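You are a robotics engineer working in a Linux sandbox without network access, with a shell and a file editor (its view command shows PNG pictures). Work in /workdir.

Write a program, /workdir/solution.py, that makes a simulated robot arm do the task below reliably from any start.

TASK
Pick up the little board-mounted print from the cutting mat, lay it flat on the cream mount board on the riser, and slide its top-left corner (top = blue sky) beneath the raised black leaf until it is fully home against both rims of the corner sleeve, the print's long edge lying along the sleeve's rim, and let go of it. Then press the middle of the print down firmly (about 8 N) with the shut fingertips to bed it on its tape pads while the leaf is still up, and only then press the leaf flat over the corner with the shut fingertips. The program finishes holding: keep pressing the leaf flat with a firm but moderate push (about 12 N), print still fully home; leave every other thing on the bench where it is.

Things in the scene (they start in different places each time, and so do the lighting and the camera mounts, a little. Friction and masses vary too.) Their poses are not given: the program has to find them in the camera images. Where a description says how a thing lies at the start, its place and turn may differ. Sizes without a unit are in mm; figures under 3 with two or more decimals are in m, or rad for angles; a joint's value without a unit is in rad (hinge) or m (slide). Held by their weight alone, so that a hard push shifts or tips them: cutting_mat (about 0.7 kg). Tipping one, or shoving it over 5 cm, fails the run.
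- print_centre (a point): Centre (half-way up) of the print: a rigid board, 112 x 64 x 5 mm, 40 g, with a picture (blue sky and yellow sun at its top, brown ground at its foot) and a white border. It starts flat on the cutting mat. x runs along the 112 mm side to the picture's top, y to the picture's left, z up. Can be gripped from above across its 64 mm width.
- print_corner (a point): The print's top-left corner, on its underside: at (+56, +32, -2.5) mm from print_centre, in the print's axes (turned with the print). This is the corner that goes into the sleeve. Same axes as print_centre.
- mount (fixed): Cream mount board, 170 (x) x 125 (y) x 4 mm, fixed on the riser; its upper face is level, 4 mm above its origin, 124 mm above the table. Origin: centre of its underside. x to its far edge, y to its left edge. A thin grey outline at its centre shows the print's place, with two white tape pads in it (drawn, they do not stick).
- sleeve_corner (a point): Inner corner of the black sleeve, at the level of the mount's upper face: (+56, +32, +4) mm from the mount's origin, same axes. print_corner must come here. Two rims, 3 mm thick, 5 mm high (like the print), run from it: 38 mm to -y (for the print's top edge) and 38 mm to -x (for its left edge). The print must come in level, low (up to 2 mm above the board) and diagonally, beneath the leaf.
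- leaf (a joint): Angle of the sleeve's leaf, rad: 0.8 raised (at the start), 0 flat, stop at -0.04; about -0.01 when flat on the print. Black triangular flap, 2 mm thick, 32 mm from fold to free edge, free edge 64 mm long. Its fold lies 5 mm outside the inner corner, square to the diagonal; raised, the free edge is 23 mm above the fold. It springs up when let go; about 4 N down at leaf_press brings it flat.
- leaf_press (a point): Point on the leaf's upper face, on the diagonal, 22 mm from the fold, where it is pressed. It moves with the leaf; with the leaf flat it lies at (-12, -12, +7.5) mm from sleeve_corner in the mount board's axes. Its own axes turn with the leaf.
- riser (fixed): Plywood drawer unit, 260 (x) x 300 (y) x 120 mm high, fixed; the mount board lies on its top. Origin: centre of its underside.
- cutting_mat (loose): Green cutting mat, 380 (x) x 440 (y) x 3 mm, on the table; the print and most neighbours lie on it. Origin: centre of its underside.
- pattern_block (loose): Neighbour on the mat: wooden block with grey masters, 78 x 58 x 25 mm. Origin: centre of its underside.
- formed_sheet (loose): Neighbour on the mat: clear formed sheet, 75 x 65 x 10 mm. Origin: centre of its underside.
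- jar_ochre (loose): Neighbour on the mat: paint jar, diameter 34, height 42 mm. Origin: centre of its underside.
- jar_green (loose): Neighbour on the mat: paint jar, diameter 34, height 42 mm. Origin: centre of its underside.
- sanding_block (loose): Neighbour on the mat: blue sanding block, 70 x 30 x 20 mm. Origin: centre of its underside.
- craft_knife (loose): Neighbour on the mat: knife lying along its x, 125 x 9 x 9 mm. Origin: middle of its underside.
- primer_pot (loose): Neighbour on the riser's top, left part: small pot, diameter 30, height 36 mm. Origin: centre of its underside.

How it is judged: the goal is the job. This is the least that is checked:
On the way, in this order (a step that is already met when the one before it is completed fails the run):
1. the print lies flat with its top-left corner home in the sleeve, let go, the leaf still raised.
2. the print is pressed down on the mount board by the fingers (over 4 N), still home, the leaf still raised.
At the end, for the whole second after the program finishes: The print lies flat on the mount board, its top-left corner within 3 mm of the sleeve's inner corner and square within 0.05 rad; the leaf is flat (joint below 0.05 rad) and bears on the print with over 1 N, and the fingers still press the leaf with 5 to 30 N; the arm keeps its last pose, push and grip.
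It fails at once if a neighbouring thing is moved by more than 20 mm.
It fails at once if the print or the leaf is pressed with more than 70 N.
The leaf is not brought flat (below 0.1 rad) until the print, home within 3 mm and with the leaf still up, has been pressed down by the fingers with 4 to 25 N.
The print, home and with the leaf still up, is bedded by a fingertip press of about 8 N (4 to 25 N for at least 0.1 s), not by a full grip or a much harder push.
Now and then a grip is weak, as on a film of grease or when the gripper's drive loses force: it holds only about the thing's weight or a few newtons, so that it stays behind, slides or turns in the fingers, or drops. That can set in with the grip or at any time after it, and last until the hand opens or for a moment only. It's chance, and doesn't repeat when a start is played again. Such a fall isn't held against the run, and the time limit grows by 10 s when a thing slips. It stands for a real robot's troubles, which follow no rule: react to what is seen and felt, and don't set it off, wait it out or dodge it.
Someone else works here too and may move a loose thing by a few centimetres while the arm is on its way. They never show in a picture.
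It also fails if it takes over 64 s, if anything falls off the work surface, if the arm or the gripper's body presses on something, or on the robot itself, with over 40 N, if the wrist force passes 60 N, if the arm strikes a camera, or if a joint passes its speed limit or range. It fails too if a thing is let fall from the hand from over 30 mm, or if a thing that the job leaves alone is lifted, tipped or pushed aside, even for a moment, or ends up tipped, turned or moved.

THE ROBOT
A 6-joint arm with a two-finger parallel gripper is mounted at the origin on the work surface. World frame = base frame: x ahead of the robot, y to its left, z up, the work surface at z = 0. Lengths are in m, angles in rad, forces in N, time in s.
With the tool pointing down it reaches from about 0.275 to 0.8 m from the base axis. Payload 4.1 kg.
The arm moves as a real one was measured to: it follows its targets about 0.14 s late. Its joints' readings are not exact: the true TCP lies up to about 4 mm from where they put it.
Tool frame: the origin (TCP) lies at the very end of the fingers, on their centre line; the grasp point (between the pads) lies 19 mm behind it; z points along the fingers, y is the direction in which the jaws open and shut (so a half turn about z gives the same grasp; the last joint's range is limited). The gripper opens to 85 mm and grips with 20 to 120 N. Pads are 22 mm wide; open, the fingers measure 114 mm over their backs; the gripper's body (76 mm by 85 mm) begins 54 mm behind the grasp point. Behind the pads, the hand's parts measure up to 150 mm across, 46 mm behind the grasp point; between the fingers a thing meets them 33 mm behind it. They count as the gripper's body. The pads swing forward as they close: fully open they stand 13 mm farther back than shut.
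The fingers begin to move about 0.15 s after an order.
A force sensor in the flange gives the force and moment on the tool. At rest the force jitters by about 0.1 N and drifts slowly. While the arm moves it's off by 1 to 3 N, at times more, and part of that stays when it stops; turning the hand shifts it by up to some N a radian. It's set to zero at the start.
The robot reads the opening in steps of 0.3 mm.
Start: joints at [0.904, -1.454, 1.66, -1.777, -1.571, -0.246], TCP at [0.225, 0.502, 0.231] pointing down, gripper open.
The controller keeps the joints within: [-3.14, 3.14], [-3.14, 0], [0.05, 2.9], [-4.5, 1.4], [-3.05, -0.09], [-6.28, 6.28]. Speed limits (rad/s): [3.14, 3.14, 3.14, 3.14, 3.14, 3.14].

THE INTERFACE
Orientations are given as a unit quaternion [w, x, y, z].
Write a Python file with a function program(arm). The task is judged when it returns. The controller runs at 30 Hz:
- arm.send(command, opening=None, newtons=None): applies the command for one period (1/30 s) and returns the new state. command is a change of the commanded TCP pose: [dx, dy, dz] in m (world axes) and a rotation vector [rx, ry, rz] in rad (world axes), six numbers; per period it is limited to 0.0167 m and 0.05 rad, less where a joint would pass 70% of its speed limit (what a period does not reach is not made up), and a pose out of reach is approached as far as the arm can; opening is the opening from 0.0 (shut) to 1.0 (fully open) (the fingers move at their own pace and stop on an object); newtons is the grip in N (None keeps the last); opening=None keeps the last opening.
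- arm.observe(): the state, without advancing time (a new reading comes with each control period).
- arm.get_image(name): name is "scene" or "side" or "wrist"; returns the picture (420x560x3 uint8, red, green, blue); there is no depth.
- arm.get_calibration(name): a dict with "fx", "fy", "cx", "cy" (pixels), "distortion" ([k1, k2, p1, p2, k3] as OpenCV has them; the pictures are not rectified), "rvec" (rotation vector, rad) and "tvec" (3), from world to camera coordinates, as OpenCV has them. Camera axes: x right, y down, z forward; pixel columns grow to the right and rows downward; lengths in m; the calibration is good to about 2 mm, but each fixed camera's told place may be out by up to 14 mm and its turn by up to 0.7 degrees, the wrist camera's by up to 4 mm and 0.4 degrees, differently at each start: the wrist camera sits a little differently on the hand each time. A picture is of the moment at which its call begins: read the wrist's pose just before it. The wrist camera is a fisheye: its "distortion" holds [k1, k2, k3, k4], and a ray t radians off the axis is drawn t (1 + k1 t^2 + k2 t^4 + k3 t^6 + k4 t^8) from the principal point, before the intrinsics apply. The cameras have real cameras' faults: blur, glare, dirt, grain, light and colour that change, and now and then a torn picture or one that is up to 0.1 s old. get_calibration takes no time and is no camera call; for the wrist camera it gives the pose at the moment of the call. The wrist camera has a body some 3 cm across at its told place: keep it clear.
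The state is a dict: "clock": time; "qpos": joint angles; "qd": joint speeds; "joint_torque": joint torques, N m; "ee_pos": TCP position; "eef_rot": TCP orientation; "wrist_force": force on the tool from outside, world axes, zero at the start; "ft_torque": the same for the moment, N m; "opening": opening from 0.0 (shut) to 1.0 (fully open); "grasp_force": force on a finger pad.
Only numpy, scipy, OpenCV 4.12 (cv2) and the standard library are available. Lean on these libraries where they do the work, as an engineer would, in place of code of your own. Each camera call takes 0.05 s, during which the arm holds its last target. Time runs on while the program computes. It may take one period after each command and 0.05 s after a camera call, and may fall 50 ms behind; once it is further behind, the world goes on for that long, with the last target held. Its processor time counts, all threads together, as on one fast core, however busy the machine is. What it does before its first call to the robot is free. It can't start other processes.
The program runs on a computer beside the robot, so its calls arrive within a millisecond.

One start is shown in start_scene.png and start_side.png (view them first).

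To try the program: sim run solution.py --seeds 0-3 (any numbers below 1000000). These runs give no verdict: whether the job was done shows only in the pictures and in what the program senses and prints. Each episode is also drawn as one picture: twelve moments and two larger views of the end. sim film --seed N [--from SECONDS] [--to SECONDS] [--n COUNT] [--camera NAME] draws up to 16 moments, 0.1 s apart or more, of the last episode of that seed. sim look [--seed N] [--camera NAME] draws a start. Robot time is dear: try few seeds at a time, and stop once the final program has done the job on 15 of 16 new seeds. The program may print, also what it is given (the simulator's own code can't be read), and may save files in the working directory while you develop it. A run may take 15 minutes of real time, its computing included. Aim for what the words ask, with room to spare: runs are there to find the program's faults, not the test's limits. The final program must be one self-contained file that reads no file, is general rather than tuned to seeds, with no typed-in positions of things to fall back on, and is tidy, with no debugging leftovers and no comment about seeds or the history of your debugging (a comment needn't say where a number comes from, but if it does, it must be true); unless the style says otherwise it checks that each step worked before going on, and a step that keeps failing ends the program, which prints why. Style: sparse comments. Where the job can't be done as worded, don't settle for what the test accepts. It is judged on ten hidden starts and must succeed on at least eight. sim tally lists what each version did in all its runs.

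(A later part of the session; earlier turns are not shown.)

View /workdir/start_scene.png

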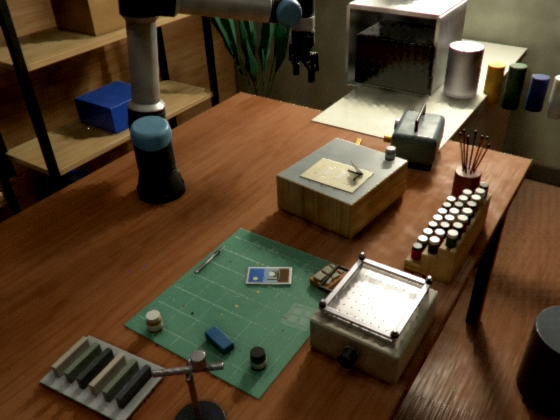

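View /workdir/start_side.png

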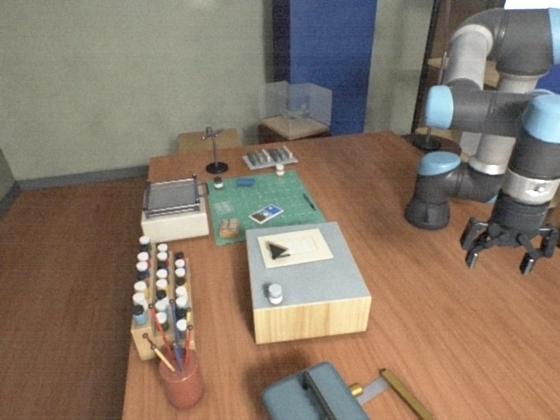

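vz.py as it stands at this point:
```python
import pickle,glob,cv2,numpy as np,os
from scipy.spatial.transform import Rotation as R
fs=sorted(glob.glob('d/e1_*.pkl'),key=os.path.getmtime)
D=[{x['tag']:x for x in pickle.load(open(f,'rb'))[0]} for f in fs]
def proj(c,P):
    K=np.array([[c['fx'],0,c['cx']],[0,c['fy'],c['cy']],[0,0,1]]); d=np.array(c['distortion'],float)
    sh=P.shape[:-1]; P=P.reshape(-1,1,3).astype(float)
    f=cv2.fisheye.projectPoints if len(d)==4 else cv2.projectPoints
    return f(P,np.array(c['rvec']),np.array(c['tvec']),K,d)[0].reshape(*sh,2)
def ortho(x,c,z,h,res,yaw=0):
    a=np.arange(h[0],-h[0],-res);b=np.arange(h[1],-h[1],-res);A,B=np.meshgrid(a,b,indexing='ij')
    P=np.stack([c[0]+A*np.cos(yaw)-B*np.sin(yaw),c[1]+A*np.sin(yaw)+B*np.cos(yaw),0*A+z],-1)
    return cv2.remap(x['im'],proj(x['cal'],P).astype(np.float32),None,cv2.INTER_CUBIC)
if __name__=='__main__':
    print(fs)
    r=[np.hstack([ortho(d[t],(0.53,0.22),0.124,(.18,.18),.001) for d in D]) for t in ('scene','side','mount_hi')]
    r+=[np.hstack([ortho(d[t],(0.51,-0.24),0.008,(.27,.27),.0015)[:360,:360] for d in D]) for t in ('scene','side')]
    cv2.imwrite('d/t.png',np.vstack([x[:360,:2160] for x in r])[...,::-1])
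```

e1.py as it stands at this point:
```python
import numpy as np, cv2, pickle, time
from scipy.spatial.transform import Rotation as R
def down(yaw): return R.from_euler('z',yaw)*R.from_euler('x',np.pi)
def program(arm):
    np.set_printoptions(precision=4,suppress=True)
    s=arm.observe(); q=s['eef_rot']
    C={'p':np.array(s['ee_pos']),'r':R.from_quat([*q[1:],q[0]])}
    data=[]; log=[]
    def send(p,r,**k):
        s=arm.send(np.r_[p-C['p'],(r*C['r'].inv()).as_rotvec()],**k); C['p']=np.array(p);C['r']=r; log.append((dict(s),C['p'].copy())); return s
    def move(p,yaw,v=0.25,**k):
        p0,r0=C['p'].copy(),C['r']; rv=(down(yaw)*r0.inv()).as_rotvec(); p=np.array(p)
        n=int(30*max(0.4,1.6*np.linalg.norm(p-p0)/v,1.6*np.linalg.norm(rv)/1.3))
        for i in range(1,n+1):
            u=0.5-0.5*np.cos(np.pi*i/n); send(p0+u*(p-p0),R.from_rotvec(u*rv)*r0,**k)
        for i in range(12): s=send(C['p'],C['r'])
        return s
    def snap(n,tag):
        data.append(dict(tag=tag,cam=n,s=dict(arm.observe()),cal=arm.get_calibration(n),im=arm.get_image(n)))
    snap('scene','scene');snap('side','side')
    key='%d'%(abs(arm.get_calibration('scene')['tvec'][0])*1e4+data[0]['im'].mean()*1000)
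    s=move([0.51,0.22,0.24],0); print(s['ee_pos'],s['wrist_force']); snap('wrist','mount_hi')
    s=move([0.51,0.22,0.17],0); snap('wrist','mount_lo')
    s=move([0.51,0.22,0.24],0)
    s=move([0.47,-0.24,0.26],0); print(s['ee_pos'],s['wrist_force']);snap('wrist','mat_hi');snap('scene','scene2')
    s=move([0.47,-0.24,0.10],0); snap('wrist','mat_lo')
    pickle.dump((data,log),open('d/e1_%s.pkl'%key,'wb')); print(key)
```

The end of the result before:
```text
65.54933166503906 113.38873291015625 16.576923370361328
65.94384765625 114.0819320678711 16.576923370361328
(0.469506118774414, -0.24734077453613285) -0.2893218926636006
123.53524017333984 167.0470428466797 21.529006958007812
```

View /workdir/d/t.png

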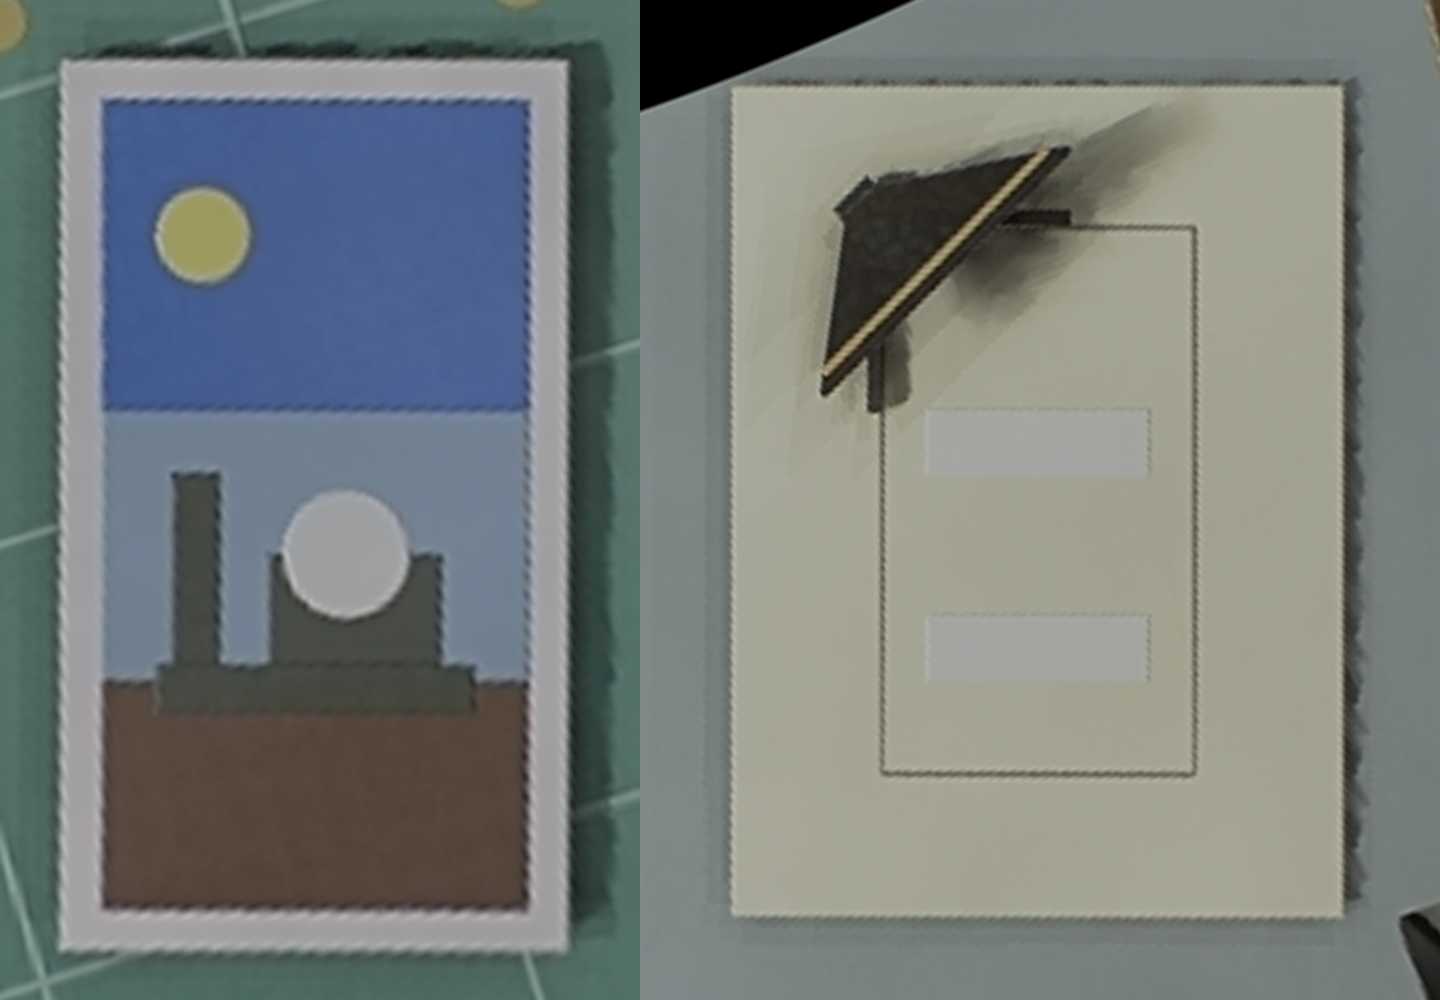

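```bash
cd /workdir; python3 - <<'E'
s=open('e1.py').read()
s=s[:s.index("    snap('scene','scene')")]+'''
    move([0.5,-0.1,0.25],0,v=0.4); move([0.5,-0.27,0.03],0,v=0.4)
    for op,z0 in ((1.0,0.0),(0.9,0.003),(0.83,0.005),(0.753,0.007),(0.0,0.012)):
        move([0.5,-0.27,0.02],0,opening=op,newtons=20)
        for i in range(10): send(C['p'],C['r'])
        s=move([0.5,-0.27,z0],0); f0=np.array(s['wrist_force']); n0=len(log)
        while True:
            s=send(C['p']-[0,0,0.0002],C['r'])
            if s['wrist_force'][2]-f0[2]>3: break
        for i in range(12): s=send(C['p'],C['r'])
        print('op',op,s['opening'],s['grasp_force'])
        for a,b in log[-18:]: print('  ',b[2].round(5),a['ee_pos'][2].round(5),(a['wrist_force']-f0).round(2))
    snap('wrist','shut')
    pickle.dump((data,log),open('d/e2.pkl','wb'))
'''
open('e2.py','w').write(s)
E
sim run e2.py --seeds 1
```

```text
seed 1: ran (28.48 s)
  peaks (forces smoothed over 0.04 s; joint_speed as a share of its limit): {'wrist_N': 15.85, 'joint_speed': 0.31}
  printed:
    op 1.0 1.0000819672131147 5.726523952034768
       -0.0124 -0.01163 [ 0.18 -0.42  0.44]
       -0.0126 -0.01183 [ 0.07 -0.39  0.19]
       -0.0128 -0.01202 [0.1  0.07 0.08]
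       -0.013 -0.01223 [ 0.06 -0.18  0.52]
       -0.0132 -0.01243 [-0.06 -0.14  0.3 ]
       -0.0134 -0.01261 [-0.89  0.92  4.36]
       -0.0134 -0.01269 [-2.78  3.03  8.42]
       -0.0134 -0.01274 [-2.6   2.71  9.78]
       -0.0134 -0.01275 [-3.33  3.14 10.15]
       -0.0134 -0.01277 [-3.51  3.24 11.31]
       -0.0134 -0.01277 [-3.72  3.2  11.61]
       -0.0134 -0.01277 [-3.49  3.32 11.83]
       -0.0134 -0.01278 [-3.76  3.12 11.51]
       -0.0134 -0.01277 [-3.52  3.13 11.78]
       -0.0134 -0.01278 [-3.64  3.15 12.01]
       -0.0134 -0.01277 [-3.39  3.   11.74]
       -0.0134 -0.01277 [-3.99  3.51 11.73]
       -0.0134 -0.01277 [-3.98  3.44 11.76]
    op 0.9 0.899672131147541 6.123404343961738
       -0.0092 -0.00843 [-0.24 -0.35  0.14]
       -0.0094 -0.00863 [-0.36 -0.2   0.04]
       -0.0096 -0.00883 [-0.35 -0.31  0.51]
       -0.0098 -0.00903 [-0.53  0.18  0.33]
       -0.01 -0.00923 [-0.66 -0.53  0.23]
       -0.0102 -0.0094 [-1.91  0.97  4.7 ]
       -0.0102 -0.00947 [-3.52  3.11  8.12]
       -0.0102 -0.00952 [-4.26  3.58 10.8 ]
       -0.0102 -0.00953 [-4.27  3.32 11.1 ]
       -0.0102 -0.00954 [-4.15  3.28 11.91]
       -0.0102 -0.00954 [-4.57  3.11 12.07]
       -0.0102 -0.00955 [-4.59  3.4  12.17]
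       -0.0102 -0.00954 [-4.4   3.16 12.36]
       -0.0102 -0.00954 [-4.74  3.13 12.27]
       -0.0102 -0.00954 [-4.69  3.32 12.64]
       -0.0102 -0.00955 [-4.65  3.25 12.39]
       -0.0102 -0.00954 [-4.64  3.38 12.52]
       -0.0102 -0.00955 [-4.9   3.03 12.2 ]
    op 0.83 0.8313934426229507 5.718985663843341
       -0.0072 -0.00643 [0.08 0.05 0.63]
       -0.0074 -0.00662 [-0.06  0.21  0.32]
       -0.0076 -0.00683 [-0.22  0.17  0.36]
       -0.0078 -0.00703 [0.16 0.54 0.05]
       -0.008 -0.00723 [0.09 0.41 0.38]
       -0.0082 -0.00743 [-0.91  0.56  3.12]
       -0.0082 -0.00752 [-3.13  2.81  7.42]
       -0.0082 -0.00757 [-4.38  4.19 10.48]
       -0.0082 -0.00758 [-3.47  3.63 10.72]
       -0.0082 -0.00759 [-3.84  3.73 10.95]
       -0.0082 -0.00759 [-4.11  4.04 11.45]
       -0.0082 -0.0076 [-3.92  3.81 11.75]
       -0.0082 -0.0076 [-4.1   3.81 11.98]
       -0.0082 -0.0076 [-4.19  3.45 11.89]
       -0.0082 -0.0076 [-4.33  3.83 11.98]
       -0.0082 -0.0076 [-4.    3.71 11.91]
       -0.0082 -0.0076 [-4.48  3.84 11.97]
       -0.0082 -0.0076 [-4.32  3.64 11.97]
    op 0.753 0.7550819672131147 6.0193572321441025
       -0.0054 -0.00463 [0.24 0.4  0.61]
       -0.0056 -0.00483 [-0.04  0.05  0.9 ]
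       -0.0058 -0.00503 [0.32 0.17 0.48]
       -0.006 -0.00523 [0.53 0.09 0.48]
       -0.0062 -0.00543 [0.19 0.28 0.8 ]
       -0.0064 -0.00561 [-1.06  0.99  4.74]
       -0.0064 -0.00569 [-3.06  2.99  8.46]
       -0.0064 -0.00574 [-4.63  4.2  11.43]
       -0.0064 -0.00575 [-3.93  3.31 11.53]
       -0.0064 -0.00576 [-4.33  3.57 12.29]
       -0.0064 -0.00576 [-4.39  3.61 12.4 ]
       -0.0064 -0.00576 [-4.32  3.74 12.55]
       -0.0064 -0.00576 [-4.35  3.68 12.41]
       -0.0064 -0.00577 [-4.42  3.81 12.78]
       -0.0064 -0.00577 [-4.47  3.52 12.71]
       -0.0064 -0.00577 [-4.23  3.6  12.51]
       -0.0064 -0.00577 [-4.59  3.46 12.72]
       -0.0064 -0.00577 [-4.54  3.45 12.5 ]
    op 0.0 0.0 7.288477225229144
       0.0006 0.00137 [ 0.26 -0.01 -0.48]
       0.0004 0.00117 [ 0.1   0.01 -0.26]
       0.0002 0.00097 [-0.08 -0.14 -0.08]
       -0.0 0.00077 [ 0.14 -0.29  0.2 ]
       -0.0002 0.00057 [-0.06 -0.16  0.04]
       -0.0004 0.00045 [-3.28  2.06  8.22]
       -0.0004 0.00041 [-5.02  3.32 12.35]
       -0.0004 0.00039 [-4.81  2.83 13.  ]
       -0.0004 0.00038 [-4.78  3.43 13.65]
       -0.0004 0.00038 [-4.56  3.07 14.12]
       -0.0004 0.00037 [-4.61  3.65 14.61]
       -0.0004 0.00037 [-4.72  3.25 14.49]
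       -0.0004 0.00037 [-4.99  3.39 14.3 ]
       -0.0004 0.00037 [-4.4   3.15 14.53]
       -0.0004 0.00037 [-4.83  3.57 14.45]
       -0.0004 0.00037 [-4.71  3.18 14.66]
       -0.0004 0.00037 [-4.84  3.36 14.3 ]
       -0.0004 0.00036 [-4.7   3.42 14.56]
seed 1 drawn, picture: /workdir/pics/film_8_1.png
1 run
```

```bash
cd /workdir; cat > solution.py <<'E'
"""Slide a print into the corner sleeve of a mount board, bed it, and hold the leaf flat."""
from dataclasses import dataclass

import cv2
import numpy as np
from scipy.optimize import least_squares
from scipy.spatial.transform import Rotation

MM = 1e-3
RATE = 30
UP = np.array([0.0, 0.0, 1.0])

# Poses of the print and of the mount board refer to the centre of the upper face.
PRINT_THICKNESS = 5 * MM
PRINT_WIDTH = 64 * MM
PRINT_ON_MAT = 8 * MM
MOUNT_TOP = 124 * MM
CORNER = np.array([56, 32, 0]) * MM
INWARD = np.array([-1, -1, 0]) / np.sqrt(2)
FOLD = CORNER - 5 * MM * INWARD + 6.5 * MM * UP
LEAF_LENGTH = 32 * MM
LEAF_RAISED = 0.8
ENTRY = 27 * MM * INWARD

STROKE = 85 * MM
READY_OPENING = 0.9
GRIP_FORCE = 30
GRIP_OFFSET = -4 * MM
STIFFNESS = 17e3
CARRY_HEIGHT = MOUNT_TOP + 42 * MM
BED_FORCE = 8
LEAF_FORCE = 12
ATTEMPTS = 5


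class Failure(Exception):
    """The job cannot go on."""


class Retry(Exception):
    """A step went wrong in a way that a fresh look and grip may mend."""


def wrap(angle):
    return (angle + np.pi) % (2 * np.pi) - np.pi


def turn(yaw):
    return Rotation.from_rotvec(yaw * UP)


def tip_setback(opening):
    """How far the fingertips stand behind the TCP at this opening."""
    return np.interp(opening, [0, 0.753, 0.83, 0.9, 1], [0, 6.05, 7.9, 9.8, 13.05]) * MM


@dataclass
class Pose:
    pos: np.ndarray
    rot: Rotation

    @property
    def yaw(self):
        x = self.rot.apply([1, 0, 0])
        return np.arctan2(x[1], x[0])

    def at(self, point):
        return self.pos + self.rot.apply(point)

    def local(self, point):
        return self.rot.inv().apply(point - self.pos)

    def levelled(self):
        return Pose(self.pos, turn(self.yaw))

    def tilt(self):
        return np.arccos(np.clip(self.rot.apply(UP)[2], -1, 1))


# ---------------------------------------------------------------- appearance

class Model:
    """A flat pattern in mm: a coarse template to search for and edge samples to fit."""

    SEARCH_STEP = 3 * MM
    DRAW_SCALE = 4

    def __init__(self, half_size, boxes, discs, edges):
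        half, k = np.array(half_size), self.DRAW_SCALE
        x, y = half[:, None, None] - (np.indices(2 * k * half) + 0.5) / k
        picture = np.zeros(x.shape + (3,), np.float32)
        for x0, x1, y0, y1, colour in boxes:
            picture[(x > x0) & (x < x1) & (y > y0) & (y < y1)] = colour
        for x0, y0, radius, colour in discs:
            picture[np.hypot(x - x0, y - y0) < radius] = colour
        size = np.round(2 * half[::-1] * MM / self.SEARCH_STEP).astype(int)
        self.template = cv2.resize(picture, tuple(size), interpolation=cv2.INTER_AREA)

        points, normals = [], []
        for x0, y0, x1, y1 in edges:
            length = np.hypot(x1 - x0, y1 - y0)
            count = int(length / 1.5)
            points += list(np.linspace([x0, y0], [x1, y1], count))
            normals += [np.array([y1 - y0, x0 - x1]) / length] * count
        points, normals = np.array(points), np.array(normals)
        ahead, behind = (picture[tuple((k * (half - points - s * normals)).astype(int).T)]
                         for s in (0.8, -0.8))
        step = ahead - behind
        self.contrast = step / np.linalg.norm(step, axis=1, keepdims=True)
        self.points = np.pad(points, ((0, 0), (0, 1))) * MM
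        self.normals = np.pad(normals, ((0, 0), (0, 1)))


WHITE, SKY, HAZE = (235, 235, 235), (95, 130, 215), (165, 190, 215)
GROUND, BUILDING, SUN = (130, 95, 80), (95, 108, 95), (230, 225, 130)
RISER, CREAM, BLACK = (165, 175, 180), (235, 232, 195), (90, 85, 75)

PRINT = Model(
    (56, 32),
    boxes=[(-56, 56, -32, 32, WHITE), (12, 51, -27, 27, SKY), (-22, 12, -27, 27, HAZE),
           (-51, -22, -27, 27, GROUND), (-26, -20, -20, 20, BUILDING),
           (-21, 4, 12, 18, BUILDING), (-21, -6, -16, 5.5, BUILDING)],
    discs=[(34, 14, 6, SUN), (-6, -4, 8, WHITE)],
    edges=[(51, -25, 51, 25), (-51, -25, -51, 25), (12, -25, 12, 25),
           (14, 27, 49, 27), (14, -27, 49, -27), (-49, 27, -24, 27), (-49, -27, -24, -27),
           (-18, 18, 2, 18), (-18, 12, 2, 12)])

MOUNT = Model(
    (102, 81),
    boxes=[(-102, 102, -81, 81, RISER), (-85, 85, -62.5, 62.5, CREAM),
           (44, 62, -4, 38, BLACK), (20, 62, 22, 38, BLACK)],
    discs=[],
    edges=[(85, -60, 85, 60), (-85, -60, -85, 60), (-82, 62.5, 82, 62.5),
           (-82, -62.5, 82, -62.5)])


# -------------------------------------------------------------------- vision

class View:
    """One picture and its camera. `shift` corrects the told place of the camera."""

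    def __init__(self, image, calibration, shift=0.0):
        c = calibration
        self.image = image.astype(np.float32)
        self.K = np.array([[c["fx"], 0, c["cx"]], [0, c["fy"], c["cy"]], [0, 0, 1]])
        self.distortion = np.array(c["distortion"], float)
        self.lens = cv2.fisheye if len(self.distortion) == 4 else cv2
        rot = Rotation.from_rotvec(np.array(c["rvec"])).inv()
        self.camera = Pose(shift - rot.apply(np.array(c["tvec"])), rot)

    def top_view(self, plane, half, step):
        """The square about `plane` as seen from above, its x up and its y to the left."""
        n = int(2 * half / step)
        axes = (self.camera.rot.inv() * plane.rot).as_matrix()
        origin = self.camera.local(plane.at(np.array([1, 1, 0]) * step * (n - 1) / 2))
        to_camera = np.column_stack([-step * axes[:, 1], -step * axes[:, 0], origin])
        maps = self.lens.initUndistortRectifyMap(
            self.K, self.distortion, np.eye(3), np.linalg.inv(to_camera), (n, n), cv2.CV_32FC1)
        return cv2.remap(self.image, *maps, cv2.INTER_LINEAR, borderMode=cv2.BORDER_REPLICATE)

    def search(self, model, centre, half):
        """Best (score, pose) of the pattern lying level within `half` of `centre`."""
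        step = model.SEARCH_STEP
        top = self.top_view(Pose(centre, turn(0)), half, step / 2)
        n = len(top) // 2
        top = cv2.resize(top, (n, n), interpolation=cv2.INTER_AREA)
        top += np.random.default_rng(0).normal(0, 1, top.shape)  # blank areas must not match
        middle = (n - 1) / 2
        rows, cols = model.template.shape[:2]
        best = (-1.0, None)
        for degrees in range(0, 180, 9):
            turned = cv2.warpAffine(top, cv2.getRotationMatrix2D((middle, middle), -degrees, 1),
                                    (n, n), borderMode=cv2.BORDER_REFLECT)
            for flip, template in enumerate((model.template, model.template[::-1, ::-1].copy())):
                scores = cv2.matchTemplate(turned, template, cv2.TM_CCOEFF_NORMED)
                x = (middle - (rows - 1) / 2 - np.arange(len(scores)))[:, None] * step
                y = (middle - (cols - 1) / 2 - np.arange(scores.shape[1]))[None] * step
                scores[np.hypot(x, y) > half - 0.04] = -1
                _, score, _, (j, i) = cv2.minMaxLoc(scores)
                if score > best[0]:
                    yaw = np.radians(degrees)
                    pos = centre + turn(yaw).apply([x[i, 0], y[0, j], 0])
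                    best = (score, Pose(pos, turn(yaw + flip * np.pi)))
        return best

    def edge_rays(self, model, pose, reach):
        """Rays to the strongest edge within `reach` of each sample, and which were seen."""
        offsets = np.linspace(-reach, reach, 41)
        points = model.points[:, None] + offsets[:, None] * model.normals[:, None]
        seen_at = self.camera.local(pose.at(points.reshape(-1, 3)))
        pixels = self.lens.projectPoints(seen_at[:, None], np.zeros(3), np.zeros(3),
                                         self.K, self.distortion)[0]
        pixels = pixels.reshape(len(points), -1, 2).astype(np.float32)
        colours = cv2.remap(self.image, pixels, None, cv2.INTER_LINEAR,
                            borderMode=cv2.BORDER_REPLICATE)
        profile = np.einsum("ijk,ik->ij", colours, model.contrast)
        spacing = offsets[1] - offsets[0]
        profile = cv2.GaussianBlur(profile, (0, 1), max(0.4 * MM / spacing, 0.8))
        slope = np.gradient(profile, axis=1) * MM / spacing
        peak = slope.argmax(axis=1)
        seen = (slope.max(axis=1) > 2) & (peak > 0) & (peak < len(offsets) - 1)
        found = pose.at(model.points + offsets[peak, None] * model.normals)
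        return (found - self.camera.pos)[seen], seen

    def fit(self, model, pose):
        """Refine a pose on the pattern's edges. Returns (share of edges matched, pose)."""
        for reach, free in ((9 * MM, 3), (5 * MM, 6), (2.5 * MM, 6), (1.5 * MM, 6)):
            rays, seen = self.edge_rays(model, pose, reach)
            if seen.mean() < 0.25:
                return 0.0, pose

            def moved(change):
                x, y, yaw, z, roll, pitch = np.pad(change, (0, 6 - len(change))) * MM
                return Pose(pose.pos + [x, y, z],
                            Rotation.from_rotvec(np.array([roll, pitch, yaw]) * 20) * pose.rot)

            def misfit(change):
                trial = moved(change)
                eye, along = trial.local(self.camera.pos), trial.rot.inv().apply(rays)
                hits = eye - along * (eye[2] / along[:, 2:])
                across = np.sum((hits - model.points[seen]) * model.normals[seen], axis=1)
                return np.r_[across / MM, 0.05 * change]

            result = least_squares(misfit, np.zeros(free), loss="cauchy",
                                   f_scale=reach / MM / 5, max_nfev=15, xtol=1e-3, ftol=1e-4)
            pose = moved(result.x)
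        return np.sum(np.abs(result.fun[:-6]) < 0.5) / len(seen), pose


# -------------------------------------------------------------------- motion

class Robot:
    """Moves the tool, always pointing down, by position and yaw."""

    def __init__(self, arm):
        self.arm = arm
        self.state = arm.observe()
        self.pos = self.tool.pos
        self.yaw = self.tool.yaw
        self.holding = False
        self.camera_shift = np.zeros(3)

    @property
    def tool(self):
        """Measured TCP position and yaw."""
        rot = Rotation.from_quat(np.roll(self.state["eef_rot"], -1))
        return Pose(np.array(self.state["ee_pos"]), rot).levelled()

    @property
    def force(self):
        return np.array(self.state["wrist_force"])

    @property
    def gap(self):
        return self.state["opening"] * STROKE

    def view(self, camera):
        shift = self.tool.rot.apply(self.camera_shift) if camera == "wrist" else 0.0
        calibration = self.arm.get_calibration(camera)
        return View(self.arm.get_image(camera), calibration, shift)

    def step(self, pos=None, yaw=None, **grip):
        pos = self.pos if pos is None else pos
        yaw = self.yaw if yaw is None else yaw
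        self.state = self.arm.send(np.r_[pos - self.pos, 0, 0, yaw - self.yaw], **grip)
        self.pos, self.yaw = np.array(pos), yaw
        if self.holding and self.gap < PRINT_WIDTH - 5 * MM:
            self.holding = False
            raise Retry("the print slipped out of the fingers")

    def wait(self, seconds):
        for _ in range(round(seconds * RATE)):
            self.step()

    def tare(self):
        readings = []
        for _ in range(4):
            self.step()
            readings.append(self.force)
        return np.mean(readings, axis=0)

    def move(self, pos, yaw=None, speed=0.35, settle=0.3, limit=20):
        """Straight move; backs off and asks for a retry if the force changes by `limit`."""
        start, start_yaw, zero = self.pos, self.yaw, self.force
        yaw = start_yaw if yaw is None else yaw
        distance = np.linalg.norm(pos - start)
        cruise = max(distance / speed, abs(yaw - start_yaw) / 1.3, 0.1)
        ramp = min(0.35, cruise + 0.1)
        pace = np.convolve(np.ones(int(np.ceil(cruise * RATE))), np.hanning(round(ramp * RATE) + 2))
        for share in np.cumsum(pace[1:-1]) / pace.sum():
            self.step(start + share * (pos - start), start_yaw + share * (yaw - start_yaw))
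            if np.linalg.norm(self.force - zero) > limit:
                self.back_off((start - pos) / max(distance, MM))
                raise Retry("the hand ran into something")
        self.wait(settle)

    def back_off(self, direction):
        target = self.tool.pos + 3 * MM * direction
        for _ in range(8):
            self.step(self.pos + np.clip(target - self.pos, -9 * MM, 9 * MM))

    def rise_to(self, height, **options):
        if self.pos[2] < height:
            self.move(np.r_[self.pos[:2], height], **options)

    def touch(self, direction, travel, speed=6 * MM, threshold=2.0, zero=None):
        """Advance until something is felt and stop there. False if nothing was felt."""
        zero = self.tare() if zero is None else zero
        end = self.pos + travel * direction
        for _ in range(int(travel / speed * RATE) + 6):
            left = (end - self.pos) @ direction
            self.step(self.pos + min(speed / RATE, left) * direction)
            push = (zero - self.force) @ direction
            if push > threshold:
                lead = (self.pos - self.tool.pos) @ direction
                self.step(self.pos - lead * direction)
                return True
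        return False

    def press(self, newtons, zero, seconds):
        """Regulate the downward push until it has stayed near `newtons` for `seconds`."""
        steady, floor = 0, self.pos[2] - 4 * MM
        for _ in range(4 * RATE):
            error = newtons - (self.force - zero)[2]
            steady = steady + 1 if abs(error) < 1.2 else 0
            if steady >= seconds * RATE:
                return True
            if self.pos[2] < floor:
                break
            self.step(self.pos - 0.11 * error / STIFFNESS * UP)
        return False

    def fingers(self, opening, newtons=20):
        """Order an opening and wait until the fingers have stopped."""
        self.holding = False
        self.step(opening=opening, newtons=newtons)
        gaps = []
        while len(gaps) < 2 * RATE and (len(gaps) < 10 or np.ptp(gaps[-4:]) > 0.4 * MM):
            self.step()
            gaps.append(self.gap)


# ----------------------------------------------------------------------- job

class Job:
    WORKSPACE = np.array([0.5, 0.0, 0.0])
    WORKSPACE_RADIUS = 0.5

    def __init__(self, arm):
        self.robot = Robot(arm)
        self.mount = None

    def measure(self, model, guess, search=0.0, least=0.5):
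        """Pose from two wrist pictures that agree, or None."""
        found = []
        for _ in range(4):
            view = self.robot.view("wrist")
            quality, pose = view.fit(model, found[-1] if found else guess)
            if quality < least and search:
                quality, pose = view.fit(model, view.search(model, guess.pos, search)[1])
            if quality < least:
                continue
            for other in found:
                if np.linalg.norm(other.at(CORNER) - pose.at(CORNER)) < 1.0 * MM:
                    return Pose((pose.pos + other.pos) / 2,
                                Rotation.concatenate([pose.rot, other.rot]).mean())
            found.append(pose)
        return None

    def candidates(self, model, cameras, heights):
        """Rough poses over the whole workspace, the most convincing first."""
        views = [self.robot.view(name) for name in cameras]
        found = [view.search(model, self.WORKSPACE + z * UP, self.WORKSPACE_RADIUS)
                 for view in views for z in heights]
        return [pose for _, pose in sorted(found, key=lambda match: -match[0])]

    def look_at(self, pose, height, yaw=None):
        """Travel above everything on the bench to a place where the wrist camera sees `pose`."""
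        robot = self.robot
        yaw = pose.yaw if yaw is None else yaw
        yaw = min((yaw + k * 2 * np.pi for k in (-1, 0, 1)),
                  key=lambda a: abs(a - robot.yaw) + 10 * (abs(a) > 4.5))
        target = pose.pos + turn(yaw).apply([-0.02, 0, height])
        if np.linalg.norm((target - robot.pos)[:2]) > 0.05 or abs(yaw - robot.yaw) > 0.3:
            robot.rise_to(CARRY_HEIGHT + 0.01, settle=0)
            if target[2] < CARRY_HEIGHT:
                robot.move(np.r_[target[:2], CARRY_HEIGHT + 0.01], yaw, settle=0)
        robot.move(target, yaw, settle=0.35)

    def find_mount(self):
        """Measure the board from two yaws, which also shows where the camera sits on the hand."""
        robot = self.robot
        for guess in self.candidates(MOUNT, ("scene", "side"), [MOUNT_TOP]):
            self.look_at(guess, 0.11, guess.yaw + np.pi / 2)
            first, first_tool = self.measure(MOUNT, guess, search=0.17), robot.tool
            if first is None:
                continue
            self.look_at(first, 0.11)
            second, tool = self.measure(MOUNT, first, search=0.17), robot.tool
            if second is None:
                continue
            change = (first_tool.rot.as_matrix() - tool.rot.as_matrix())[:2, :2]
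            shift = np.r_[np.linalg.solve(change, (second.pos - first.pos)[:2]), 0]
            if np.linalg.norm(shift) < 10 * MM:
                robot.camera_shift = shift
                return Pose(second.pos + tool.rot.apply(shift), second.rot).levelled()
        raise Retry("the mount board was not found")

    def find_print(self, guess):
        """Measure the print from above it, near `guess` or else wherever it has got to."""
        robot = self.robot

        def inspect(rough):
            self.look_at(rough, 0.06)
            return self.measure(PRINT, rough.levelled(), search=0.16)

        pose = inspect(guess) if guess is not None else None
        if pose is None:
            robot.rise_to(MOUNT_TOP + 0.13)
            heights = [PRINT_ON_MAT, MOUNT_TOP + PRINT_THICKNESS]
            for rough in self.candidates(PRINT, ("wrist", "scene"), heights)[:2]:
                pose = inspect(rough)
                if pose is not None:
                    break
        if pose is None:
            raise Retry("the print was not found")
        return pose

    def off_home(self, pose):
        """The print corner's offset from the sleeve corner in the board's axes, and its turn."""
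        corner = self.mount.local(pose.at(CORNER)) - CORNER - PRINT_THICKNESS * UP
        return corner, wrap(pose.yaw - self.mount.yaw)

    def on_board(self, pose):
        height = pose.pos[2] - self.mount.pos[2] - PRINT_THICKNESS
        return abs(height) < 2 * MM and pose.tilt() < 0.035

    def is_home(self, pose, tolerance=1.2 * MM):
        corner, angle = self.off_home(pose)
        return self.on_board(pose) and np.hypot(*corner[:2]) < tolerance and abs(angle) < 0.02

    def grip(self, pose):
        """Straddle the print, feel for the surface beneath it, and close just above that."""
        robot = self.robot
        setback = tip_setback(READY_OPENING)
        for _ in range(3):
            target = pose.at([GRIP_OFFSET, 0, 0])
            yaw = robot.yaw + wrap(pose.yaw - robot.yaw)
            robot.move(np.r_[target[:2], max(robot.pos[2], target[2] + 0.03)], yaw, settle=0)
            robot.move(target + (7 * MM - setback) * UP, speed=0.08, limit=8)
            now = self.measure(PRINT, pose, search=0.14)
            if now is None:
                raise Retry("the print is no longer under the hand")
            shifted = np.linalg.norm((now.at(CORNER) - pose.at(CORNER))[:2]) > 2.5 * MM
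            pose = now
            if not shifted:
                break
            robot.rise_to(target[2] + 0.045, settle=0)
        else:
            raise Retry("the print keeps moving")
        robot.move(np.r_[pose.at([GRIP_OFFSET, 0, 0])[:2], robot.pos[2] - 2 * MM],
                   robot.yaw + wrap(pose.yaw - robot.yaw), settle=0.1)
        if not robot.touch(-UP, 20 * MM, speed=9 * MM, threshold=2.5):
            raise Retry("no surface was felt beside the print")
        swing = setback - tip_setback(PRINT_WIDTH / STROKE)
        robot.move(robot.pos + (swing + 0.7 * MM) * UP, settle=0, limit=40)
        robot.fingers(0.0, GRIP_FORCE)
        if abs(robot.gap - PRINT_WIDTH) > 3 * MM:
            raise Retry("the fingers did not close on the print")
        robot.holding = True
        return pose

    def in_hand(self):
        """The held print's pose, or None if it has turned out of the camera's sight."""
        tool = self.robot.tool
        return self.measure(PRINT, Pose(tool.at([-GRIP_OFFSET, 0, 10.4 * MM]), tool.rot),
                            search=0.12)

    def aim(self, pose, offset):
        """TCP position and yaw that put the held print level and `offset` away from home."""
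        robot = self.robot
        angle = wrap(self.mount.yaw - pose.yaw)
        centre = self.mount.at(offset + PRINT_THICKNESS * UP)
        return centre + turn(angle).apply(robot.tool.pos - pose.pos), robot.yaw + angle

    def carry(self):
        """Bring the print over the board, clear of the leaf, and lower it until it touches."""
        robot = self.robot
        robot.rise_to(CARRY_HEIGHT, settle=0)
        above = self.mount.at(ENTRY + [GRIP_OFFSET, 0, 0])
        robot.move(np.r_[above[:2], CARRY_HEIGHT], self.mount.yaw)
        pose = self.in_hand()
        if pose is None or pose.tilt() > 0.06:
            robot.touch(-UP, CARRY_HEIGHT - MOUNT_TOP + 0.015, speed=15 * MM, threshold=8)
            raise Retry("the print turned in the fingers")
        target, yaw = self.aim(pose, ENTRY)
        robot.move(np.r_[target[:2], robot.pos[2]], yaw, settle=0)
        robot.move(target + 4 * MM * UP, speed=0.07, settle=0.15, limit=10)
        if not robot.touch(-UP, 10 * MM):
            raise Retry("the board was not felt under the print")
        robot.wait(0.2)

    def slide_home(self):
        """From resting on the board: slide diagonally under the leaf and feel for both rims."""
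        robot = self.robot
        rest, hover = robot.pos[2], 0.8 * MM
        pose = self.in_hand()
        if pose is None or not self.on_board(pose):
            raise Retry("the print does not lie flat on the board")
        if pose.local(robot.tool.pos)[0] > 1 * MM:
            raise Retry("the fingers have slid too near the rim")
        short = 2 * MM
        target, yaw = self.aim(pose, np.array([-short, -short, 0]))
        robot.move(robot.pos + hover * UP, yaw, settle=0)
        robot.move(np.r_[target[:2], rest + hover], speed=0.03, settle=0.2, limit=8)
        ahead, left = self.mount.rot.apply(np.eye(3)[:2])
        zero = robot.tare()
        if not robot.touch(left, short + 3 * MM, speed=4 * MM, zero=zero):
            raise Retry("the long rim was not felt")
        robot.move(robot.pos - 0.4 * MM * left, settle=0.1)
        robot.touch(ahead, short + 2.5 * MM, speed=4 * MM)
        robot.move(np.r_[(robot.pos + 0.3 * MM * left)[:2], rest + 0.2 * MM], settle=0.1)

    def place_print(self, guess):
        """Work until the print is seen lying home, let go. Returns its pose."""
        robot = self.robot
        for attempt in range(ATTEMPTS + 1):
            try:
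                pose = self.find_print(guess)
                if self.is_home(pose):
                    return pose
                if attempt == ATTEMPTS:
                    break
                guess = pose = self.grip(pose)
                corner, angle = self.off_home(pose)
                before_sleeve = (self.on_board(pose) and abs(angle) < 0.15
                                 and np.linalg.norm(corner - ENTRY / 2) < 25 * MM)
                if not before_sleeve:
                    self.carry()
                self.slide_home()
                guess = Pose(self.mount.at(PRINT_THICKNESS * UP), self.mount.rot)
            except Retry as why:
                print(f"{robot.state['clock']:.1f} s: {why}")
                low = robot.holding or robot.pos[2] < 0.02
                guess = Pose(robot.tool.at([0, 0, 0.01]), robot.tool.rot) if low else None
            robot.fingers(READY_OPENING)
            robot.move(robot.pos + 0.04 * UP, settle=0, limit=40)
        raise Failure("the print could not be brought home")

    def bed_print(self, pose):
        """Press the print's middle. Returns the TCP height at which it was met."""
        robot = self.robot
        robot.fingers(0.0)
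        robot.move(pose.pos + 0.03 * UP, settle=0)
        robot.move(pose.pos + 6 * MM * UP, speed=0.08, settle=0.15, limit=10)
        zero = robot.tare()
        if not (robot.touch(-UP, 12 * MM, speed=4 * MM, threshold=1.5, zero=zero)
                and robot.press(BED_FORCE, zero, 0.5)):
            raise Retry("the print could not be pressed down")
        height = robot.tool.pos[2]
        robot.move(robot.pos + 0.04 * UP, limit=40)
        return height

    def press_leaf(self, print_top):
        """Follow the free edge down its arc, then hold the leaf on the print."""
        robot = self.robot
        board = print_top - PRINT_THICKNESS

        def fingertips(angle):
            reach = min(LEAF_LENGTH * np.cos(angle) - 4.5 * MM, 24 * MM)
            height = board + FOLD[2] + LEAF_LENGTH * np.sin(angle) + 1 * MM
            return np.r_[self.mount.at(FOLD + reach * INWARD)[:2], height]

        start = fingertips(LEAF_RAISED) + 4 * MM * UP
        robot.move(np.r_[start[:2], robot.pos[2]],
                   robot.yaw + wrap(self.mount.yaw - np.pi / 4 - robot.yaw), settle=0)
        robot.move(start, speed=0.05)
        zero = robot.tare()
        robot.move(fingertips(LEAF_RAISED), speed=0.03, settle=0)
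        for angle in np.linspace(LEAF_RAISED, 0.04, 45):
            robot.step(fingertips(angle))
            if np.linalg.norm(robot.force - zero) > 20:
                raise Retry("the leaf jammed")
        if not (robot.touch(-UP, 5 * MM, speed=3 * MM, threshold=7, zero=zero)
                and robot.press(LEAF_FORCE, zero, 0.5)):
            raise Retry("the leaf could not be pressed")
        if not 1 * MM < robot.tool.pos[2] - print_top < 3.3 * MM:
            raise Retry("the fingers do not rest on the flat leaf")

    def run(self):
        robot = self.robot
        robot.step(opening=READY_OPENING, newtons=20)
        guess = self.candidates(PRINT, ["scene"], [PRINT_ON_MAT])[0]
        for _ in range(3):
            try:
                self.mount = self.mount or self.find_mount()
                guess = self.place_print(guess)
                print_top = self.bed_print(guess)
                pose = self.measure(PRINT, guess, least=0.35)
                if pose is None or not self.is_home(pose, 1.8 * MM):
                    raise Retry("the print is not home after bedding")
                self.press_leaf(print_top)
                return
            except Retry as why:
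                reason = why
                print(f"{robot.state['clock']:.1f} s: {why}")
                robot.rise_to(CARRY_HEIGHT + 0.01, limit=50)
                robot.fingers(READY_OPENING)
        raise Failure(reason)


def program(arm):
    try:
        Job(arm).run()
        print("done: the print is home and bedded, and the leaf is held flat")
    except (Failure, Retry) as why:
        print(f"gave up: {why}")
E
cat > t2.py <<'E'
from vz import D
from solution import *
import time
cv2.setNumThreads(1)
np.set_printoptions(precision=1,suppress=True)
def f(r): return '%.2f %s yaw %.3f tilt %.3f'%(r[0],r[1].pos*1e3,wrap(r[1].yaw),r[1].tilt())
for d in D:
    V={k:View(x['im'],x['cal']) for k,x in d.items()}
    print()
    for k in ('scene','side'):
        t=time.time(); r=V[k].search(MOUNT,np.array([.5,0,.124]),.5); print('mount',k,f(r),round(time.time()-t,2))
    for k in ('mount_hi','mount_lo'):
        t=time.time();r2=V[k].fit(MOUNT,r[1]);print('  ',k,'direct',f(r2),round(time.time()-t,2))
        t=time.time();r1=V[k].search(MOUNT,r[1].pos,.17); r2=V[k].fit(MOUNT,r1[1]);print('  ',k,'%.2f'%r1[0],f(r2),round(time.time()-t,2))
    for k in ('side','scene2','scene'):
        t=time.time(); r0=V[k].search(PRINT,np.array([.5,0,.127]),.5);r=V[k].search(PRINT,np.array([.5,0,.008]),.5); print('print',k,f(r),'hi %.2f'%r0[0],round(time.time()-t,2))
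    for k in ('mat_hi','mat_lo'):
        t=time.time();r2=V[k].fit(PRINT,r[1]);print('  ',k,'direct',f(r2),round(time.time()-t,2))
        t=time.time();r1=V[k].search(PRINT,r[1].pos,.16); r2=V[k].fit(PRINT,r1[1]);print('  ',k,'%.2f'%r1[0],f(r2),round(time.time()-t,2))
E
OMP_NUM_THREADS=1 python3 t2.py
```

```text

mount scene 0.79 [512.2 163.6 124. ] yaw -0.157 tilt 0.000 0.6
mount side 0.71 [508.2 175.6 124. ] yaw -0.314 tilt 0.000 0.57
   mount_hi direct 0.94 [510.7 174.3 122.8] yaw -0.189 tilt 0.005 0.02
   mount_hi 0.68 0.94 [510.7 174.3 122.8] yaw -0.189 tilt 0.005 0.1
   mount_lo direct 0.91 [510.5 174.4 122.7] yaw -0.190 tilt 0.004 0.02
   mount_lo 0.49 0.25 [510.2 183.1 128.9] yaw -0.330 tilt 0.171 0.11
print side 0.84 [ 465.9 -260.2    8. ] yaw -0.314 tilt 0.000 hi 0.55 1.29
print scene2 0.91 [ 474.4 -253.5    8. ] yaw -0.314 tilt 0.000 hi 0.62 1.28
print scene 0.92 [ 474.4 -253.5    8. ] yaw -0.314 tilt 0.000 hi 0.61 1.28
   mat_hi direct 0.96 [ 468.  -247.1    5.9] yaw -0.290 tilt 0.017 0.02
   mat_hi 0.97 0.97 [ 468.  -247.1    6. ] yaw -0.290 tilt 0.017 0.09
   mat_lo direct 1.00 [ 468.5 -246.6    6.4] yaw -0.291 tilt 0.006 0.02
   mat_lo 0.95 1.00 [ 468.5 -246.6    6.4] yaw -0.291 tilt 0.005 0.09

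mount scene 0.53 [534.5 223.5 124. ] yaw 0.000 tilt 0.000 0.57
mount side 0.69 [552.5 196.5 124. ] yaw 0.000 tilt 0.000 0.56
   mount_hi direct 1.00 [551.2 186.3 123.3] yaw -0.016 tilt 0.002 0.02
   mount_hi 0.61 1.00 [551.2 186.3 123.3] yaw -0.016 tilt 0.002 0.1
   mount_lo direct 0.96 [551.  186.1 122.6] yaw -0.016 tilt 0.002 0.02
   mount_lo 0.58 0.96 [551.  186.1 122.6] yaw -0.015 tilt 0.002 0.1
print side 0.79 [ 536.9 -295.8    8. ] yaw 2.199 tilt 0.000 hi 0.56 1.28
print scene2 0.91 [ 520.6 -303.9    8. ] yaw 2.199 tilt 0.000 hi 0.58 1.29
print scene 0.91 [ 520.6 -303.9    8. ] yaw 2.199 tilt 0.000 hi 0.55 1.32
   mat_hi direct 0.26 [ 517.7 -295.7   20.1] yaw 2.232 tilt 0.240 0.04
   mat_hi 0.86 0.95 [ 532.9 -319.6   -0.5] yaw 2.222 tilt 0.020 0.14
   mat_lo direct 0.46 [ 518.8 -299.5    5. ] yaw 2.218 tilt 0.016 0.03
   mat_lo 0.85 1.00 [ 533.5 -319.1    4.1] yaw 2.220 tilt 0.011 0.13

mount scene 0.81 [545.3 203.1 124. ] yaw 0.157 tilt 0.000 0.63
mount side 0.78 [542.3 202.6 124. ] yaw 0.157 tilt 0.000 0.57
   mount_hi direct 1.00 [541.  205.5 121.6] yaw 0.133 tilt 0.006 0.02
   mount_hi 0.78 1.00 [541.  205.5 121.6] yaw 0.133 tilt 0.005 0.1
   mount_lo direct 0.95 [540.8 205.7 121.6] yaw 0.133 tilt 0.005 0.02
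   mount_lo 0.68 0.95 [540.8 205.7 121.6] yaw 0.133 tilt 0.005 0.1
print side 0.83 [ 483.1 -110.1    8. ] yaw -2.199 tilt 0.000 hi 0.51 1.26
print scene2 0.90 [ 492.1 -112.9    8. ] yaw -2.199 tilt 0.000 hi 0.59 1.28
print scene 0.90 [ 492.1 -112.9    8. ] yaw -2.199 tilt 0.000 hi 0.57 1.3
   mat_hi direct 0.62 [ 488.1 -114.5   12.2] yaw -2.119 tilt 0.095 0.02
   mat_hi 0.85 0.99 [ 480.5 -108.6    6.4] yaw -2.127 tilt 0.026 0.09
   mat_lo direct 0.64 [ 488.9 -113.7    8.1] yaw -2.126 tilt 0.044 0.02
   mat_lo 0.84 1.00 [ 480.9 -108.     6. ] yaw -2.128 tilt 0.015 0.09

mount scene 0.77 [521.  209.8 124. ] yaw -0.471 tilt 0.000 0.57
mount side 0.78 [547.8 202.9 124. ] yaw -0.471 tilt 0.000 0.57
   mount_hi direct 0.53 [541.2 211.1 120.7] yaw -0.462 tilt 0.008 0.02
   mount_hi 0.80 1.00 [527.3 183.5 121.2] yaw -0.462 tilt 0.010 0.1
   mount_lo direct 0.53 [540.8 211.6 120.5] yaw -0.463 tilt 0.009 0.02
   mount_lo 0.68 0.94 [527.  184.  120.9] yaw -0.462 tilt 0.008 0.11
print side 0.80 [ 476. -150.    8.] yaw -1.571 tilt 0.000 hi 0.57 1.31
print scene2 0.87 [ 449. -165.    8.] yaw -1.571 tilt 0.000 hi 0.51 1.31
print scene 0.88 [ 449. -162.    8.] yaw -1.571 tilt 0.000 hi 0.52 1.33
   mat_hi direct 0.22 [ 444.  -164.2   -5.9] yaw -1.481 tilt 0.059 0.03
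   mat_hi 0.84 0.96 [ 449.3 -180.     1.2] yaw -1.629 tilt 0.008 0.09
   mat_lo direct 0.32 [ 445.4 -167.3   -2.1] yaw -1.555 tilt 0.190 0.03
   mat_lo 0.82 1.00 [ 450.1 -179.     4.3] yaw -1.622 tilt 0.019 0.1

mount scene 0.77 [526.1 191.8 124. ] yaw -0.314 tilt 0.000 0.59
mount side 0.63 [534.4 196.3 124. ] yaw -0.471 tilt 0.000 0.59
   mount_hi direct 1.00 [534.9 196.9 119.3] yaw -0.391 tilt 0.008 0.03
   mount_hi 0.73 1.00 [534.9 196.9 119.3] yaw -0.391 tilt 0.008 0.11
   mount_lo direct 0.96 [534.6 197.3 119.2] yaw -0.392 tilt 0.007 0.02
   mount_lo 0.68 0.96 [534.6 197.3 119.2] yaw -0.392 tilt 0.008 0.11
print side 0.83 [ 499.8 -145.2    8. ] yaw -1.257 tilt 0.000 hi 0.57 1.27
print scene2 0.91 [ 491.2 -157.4    8. ] yaw -1.257 tilt 0.000 hi 0.55 1.3
print scene 0.91 [ 491.2 -157.4    8. ] yaw -1.257 tilt 0.000 hi 0.54 1.3
   mat_hi direct 1.00 [ 495.7 -153.     2.2] yaw -1.227 tilt 0.008 0.02
   mat_hi 0.88 1.00 [ 495.7 -153.     2.2] yaw -1.227 tilt 0.009 0.1
   mat_lo direct 1.00 [ 495.7 -152.     2.4] yaw -1.228 tilt 0.005 0.02
   mat_lo 0.88 1.00 [ 495.8 -152.     2.4] yaw -1.228 tilt 0.005 0.1

mount scene 0.70 [536.4 204.2 124. ] yaw -0.314 tilt 0.000 0.59
mount side 0.76 [559.8 193.4 124. ] yaw -0.471 tilt 0.000 0.56
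   mount_hi direct 1.00 [556.6 185.1 118. ] yaw -0.376 tilt 0.007 0.02
   mount_hi 0.78 1.00 [556.6 185.1 118. ] yaw -0.376 tilt 0.007 0.1
   mount_lo direct 0.87 [556.4 185.2 117.8] yaw -0.376 tilt 0.006 0.02
   mount_lo 0.66 0.87 [556.4 185.2 117.8] yaw -0.376 tilt 0.006 0.1
print side 0.82 [ 471.  -104.8    8. ] yaw -2.985 tilt 0.000 hi 0.49 1.15
print scene2 0.89 [ 443.4 -103.1    8. ] yaw -2.985 tilt 0.000 hi 0.51 1.13
print scene 0.88 [ 443.4 -103.1    8. ] yaw -2.985 tilt 0.000 hi 0.52 1.15
   mat_hi direct 0.25 [ 455.7 -105.9    8.1] yaw -2.918 tilt 0.298 0.03
   mat_hi 0.84 0.99 [ 460.7 -113.6   -1.8] yaw -2.916 tilt 0.024 0.09
   mat_lo direct 0.35 [ 433.3 -103.    -3.4] yaw -2.903 tilt 0.269 0.02
   mat_lo 0.57 0.92 [ 461.2 -113.1   -0. ] yaw -2.917 tilt 0.015 0.09
```

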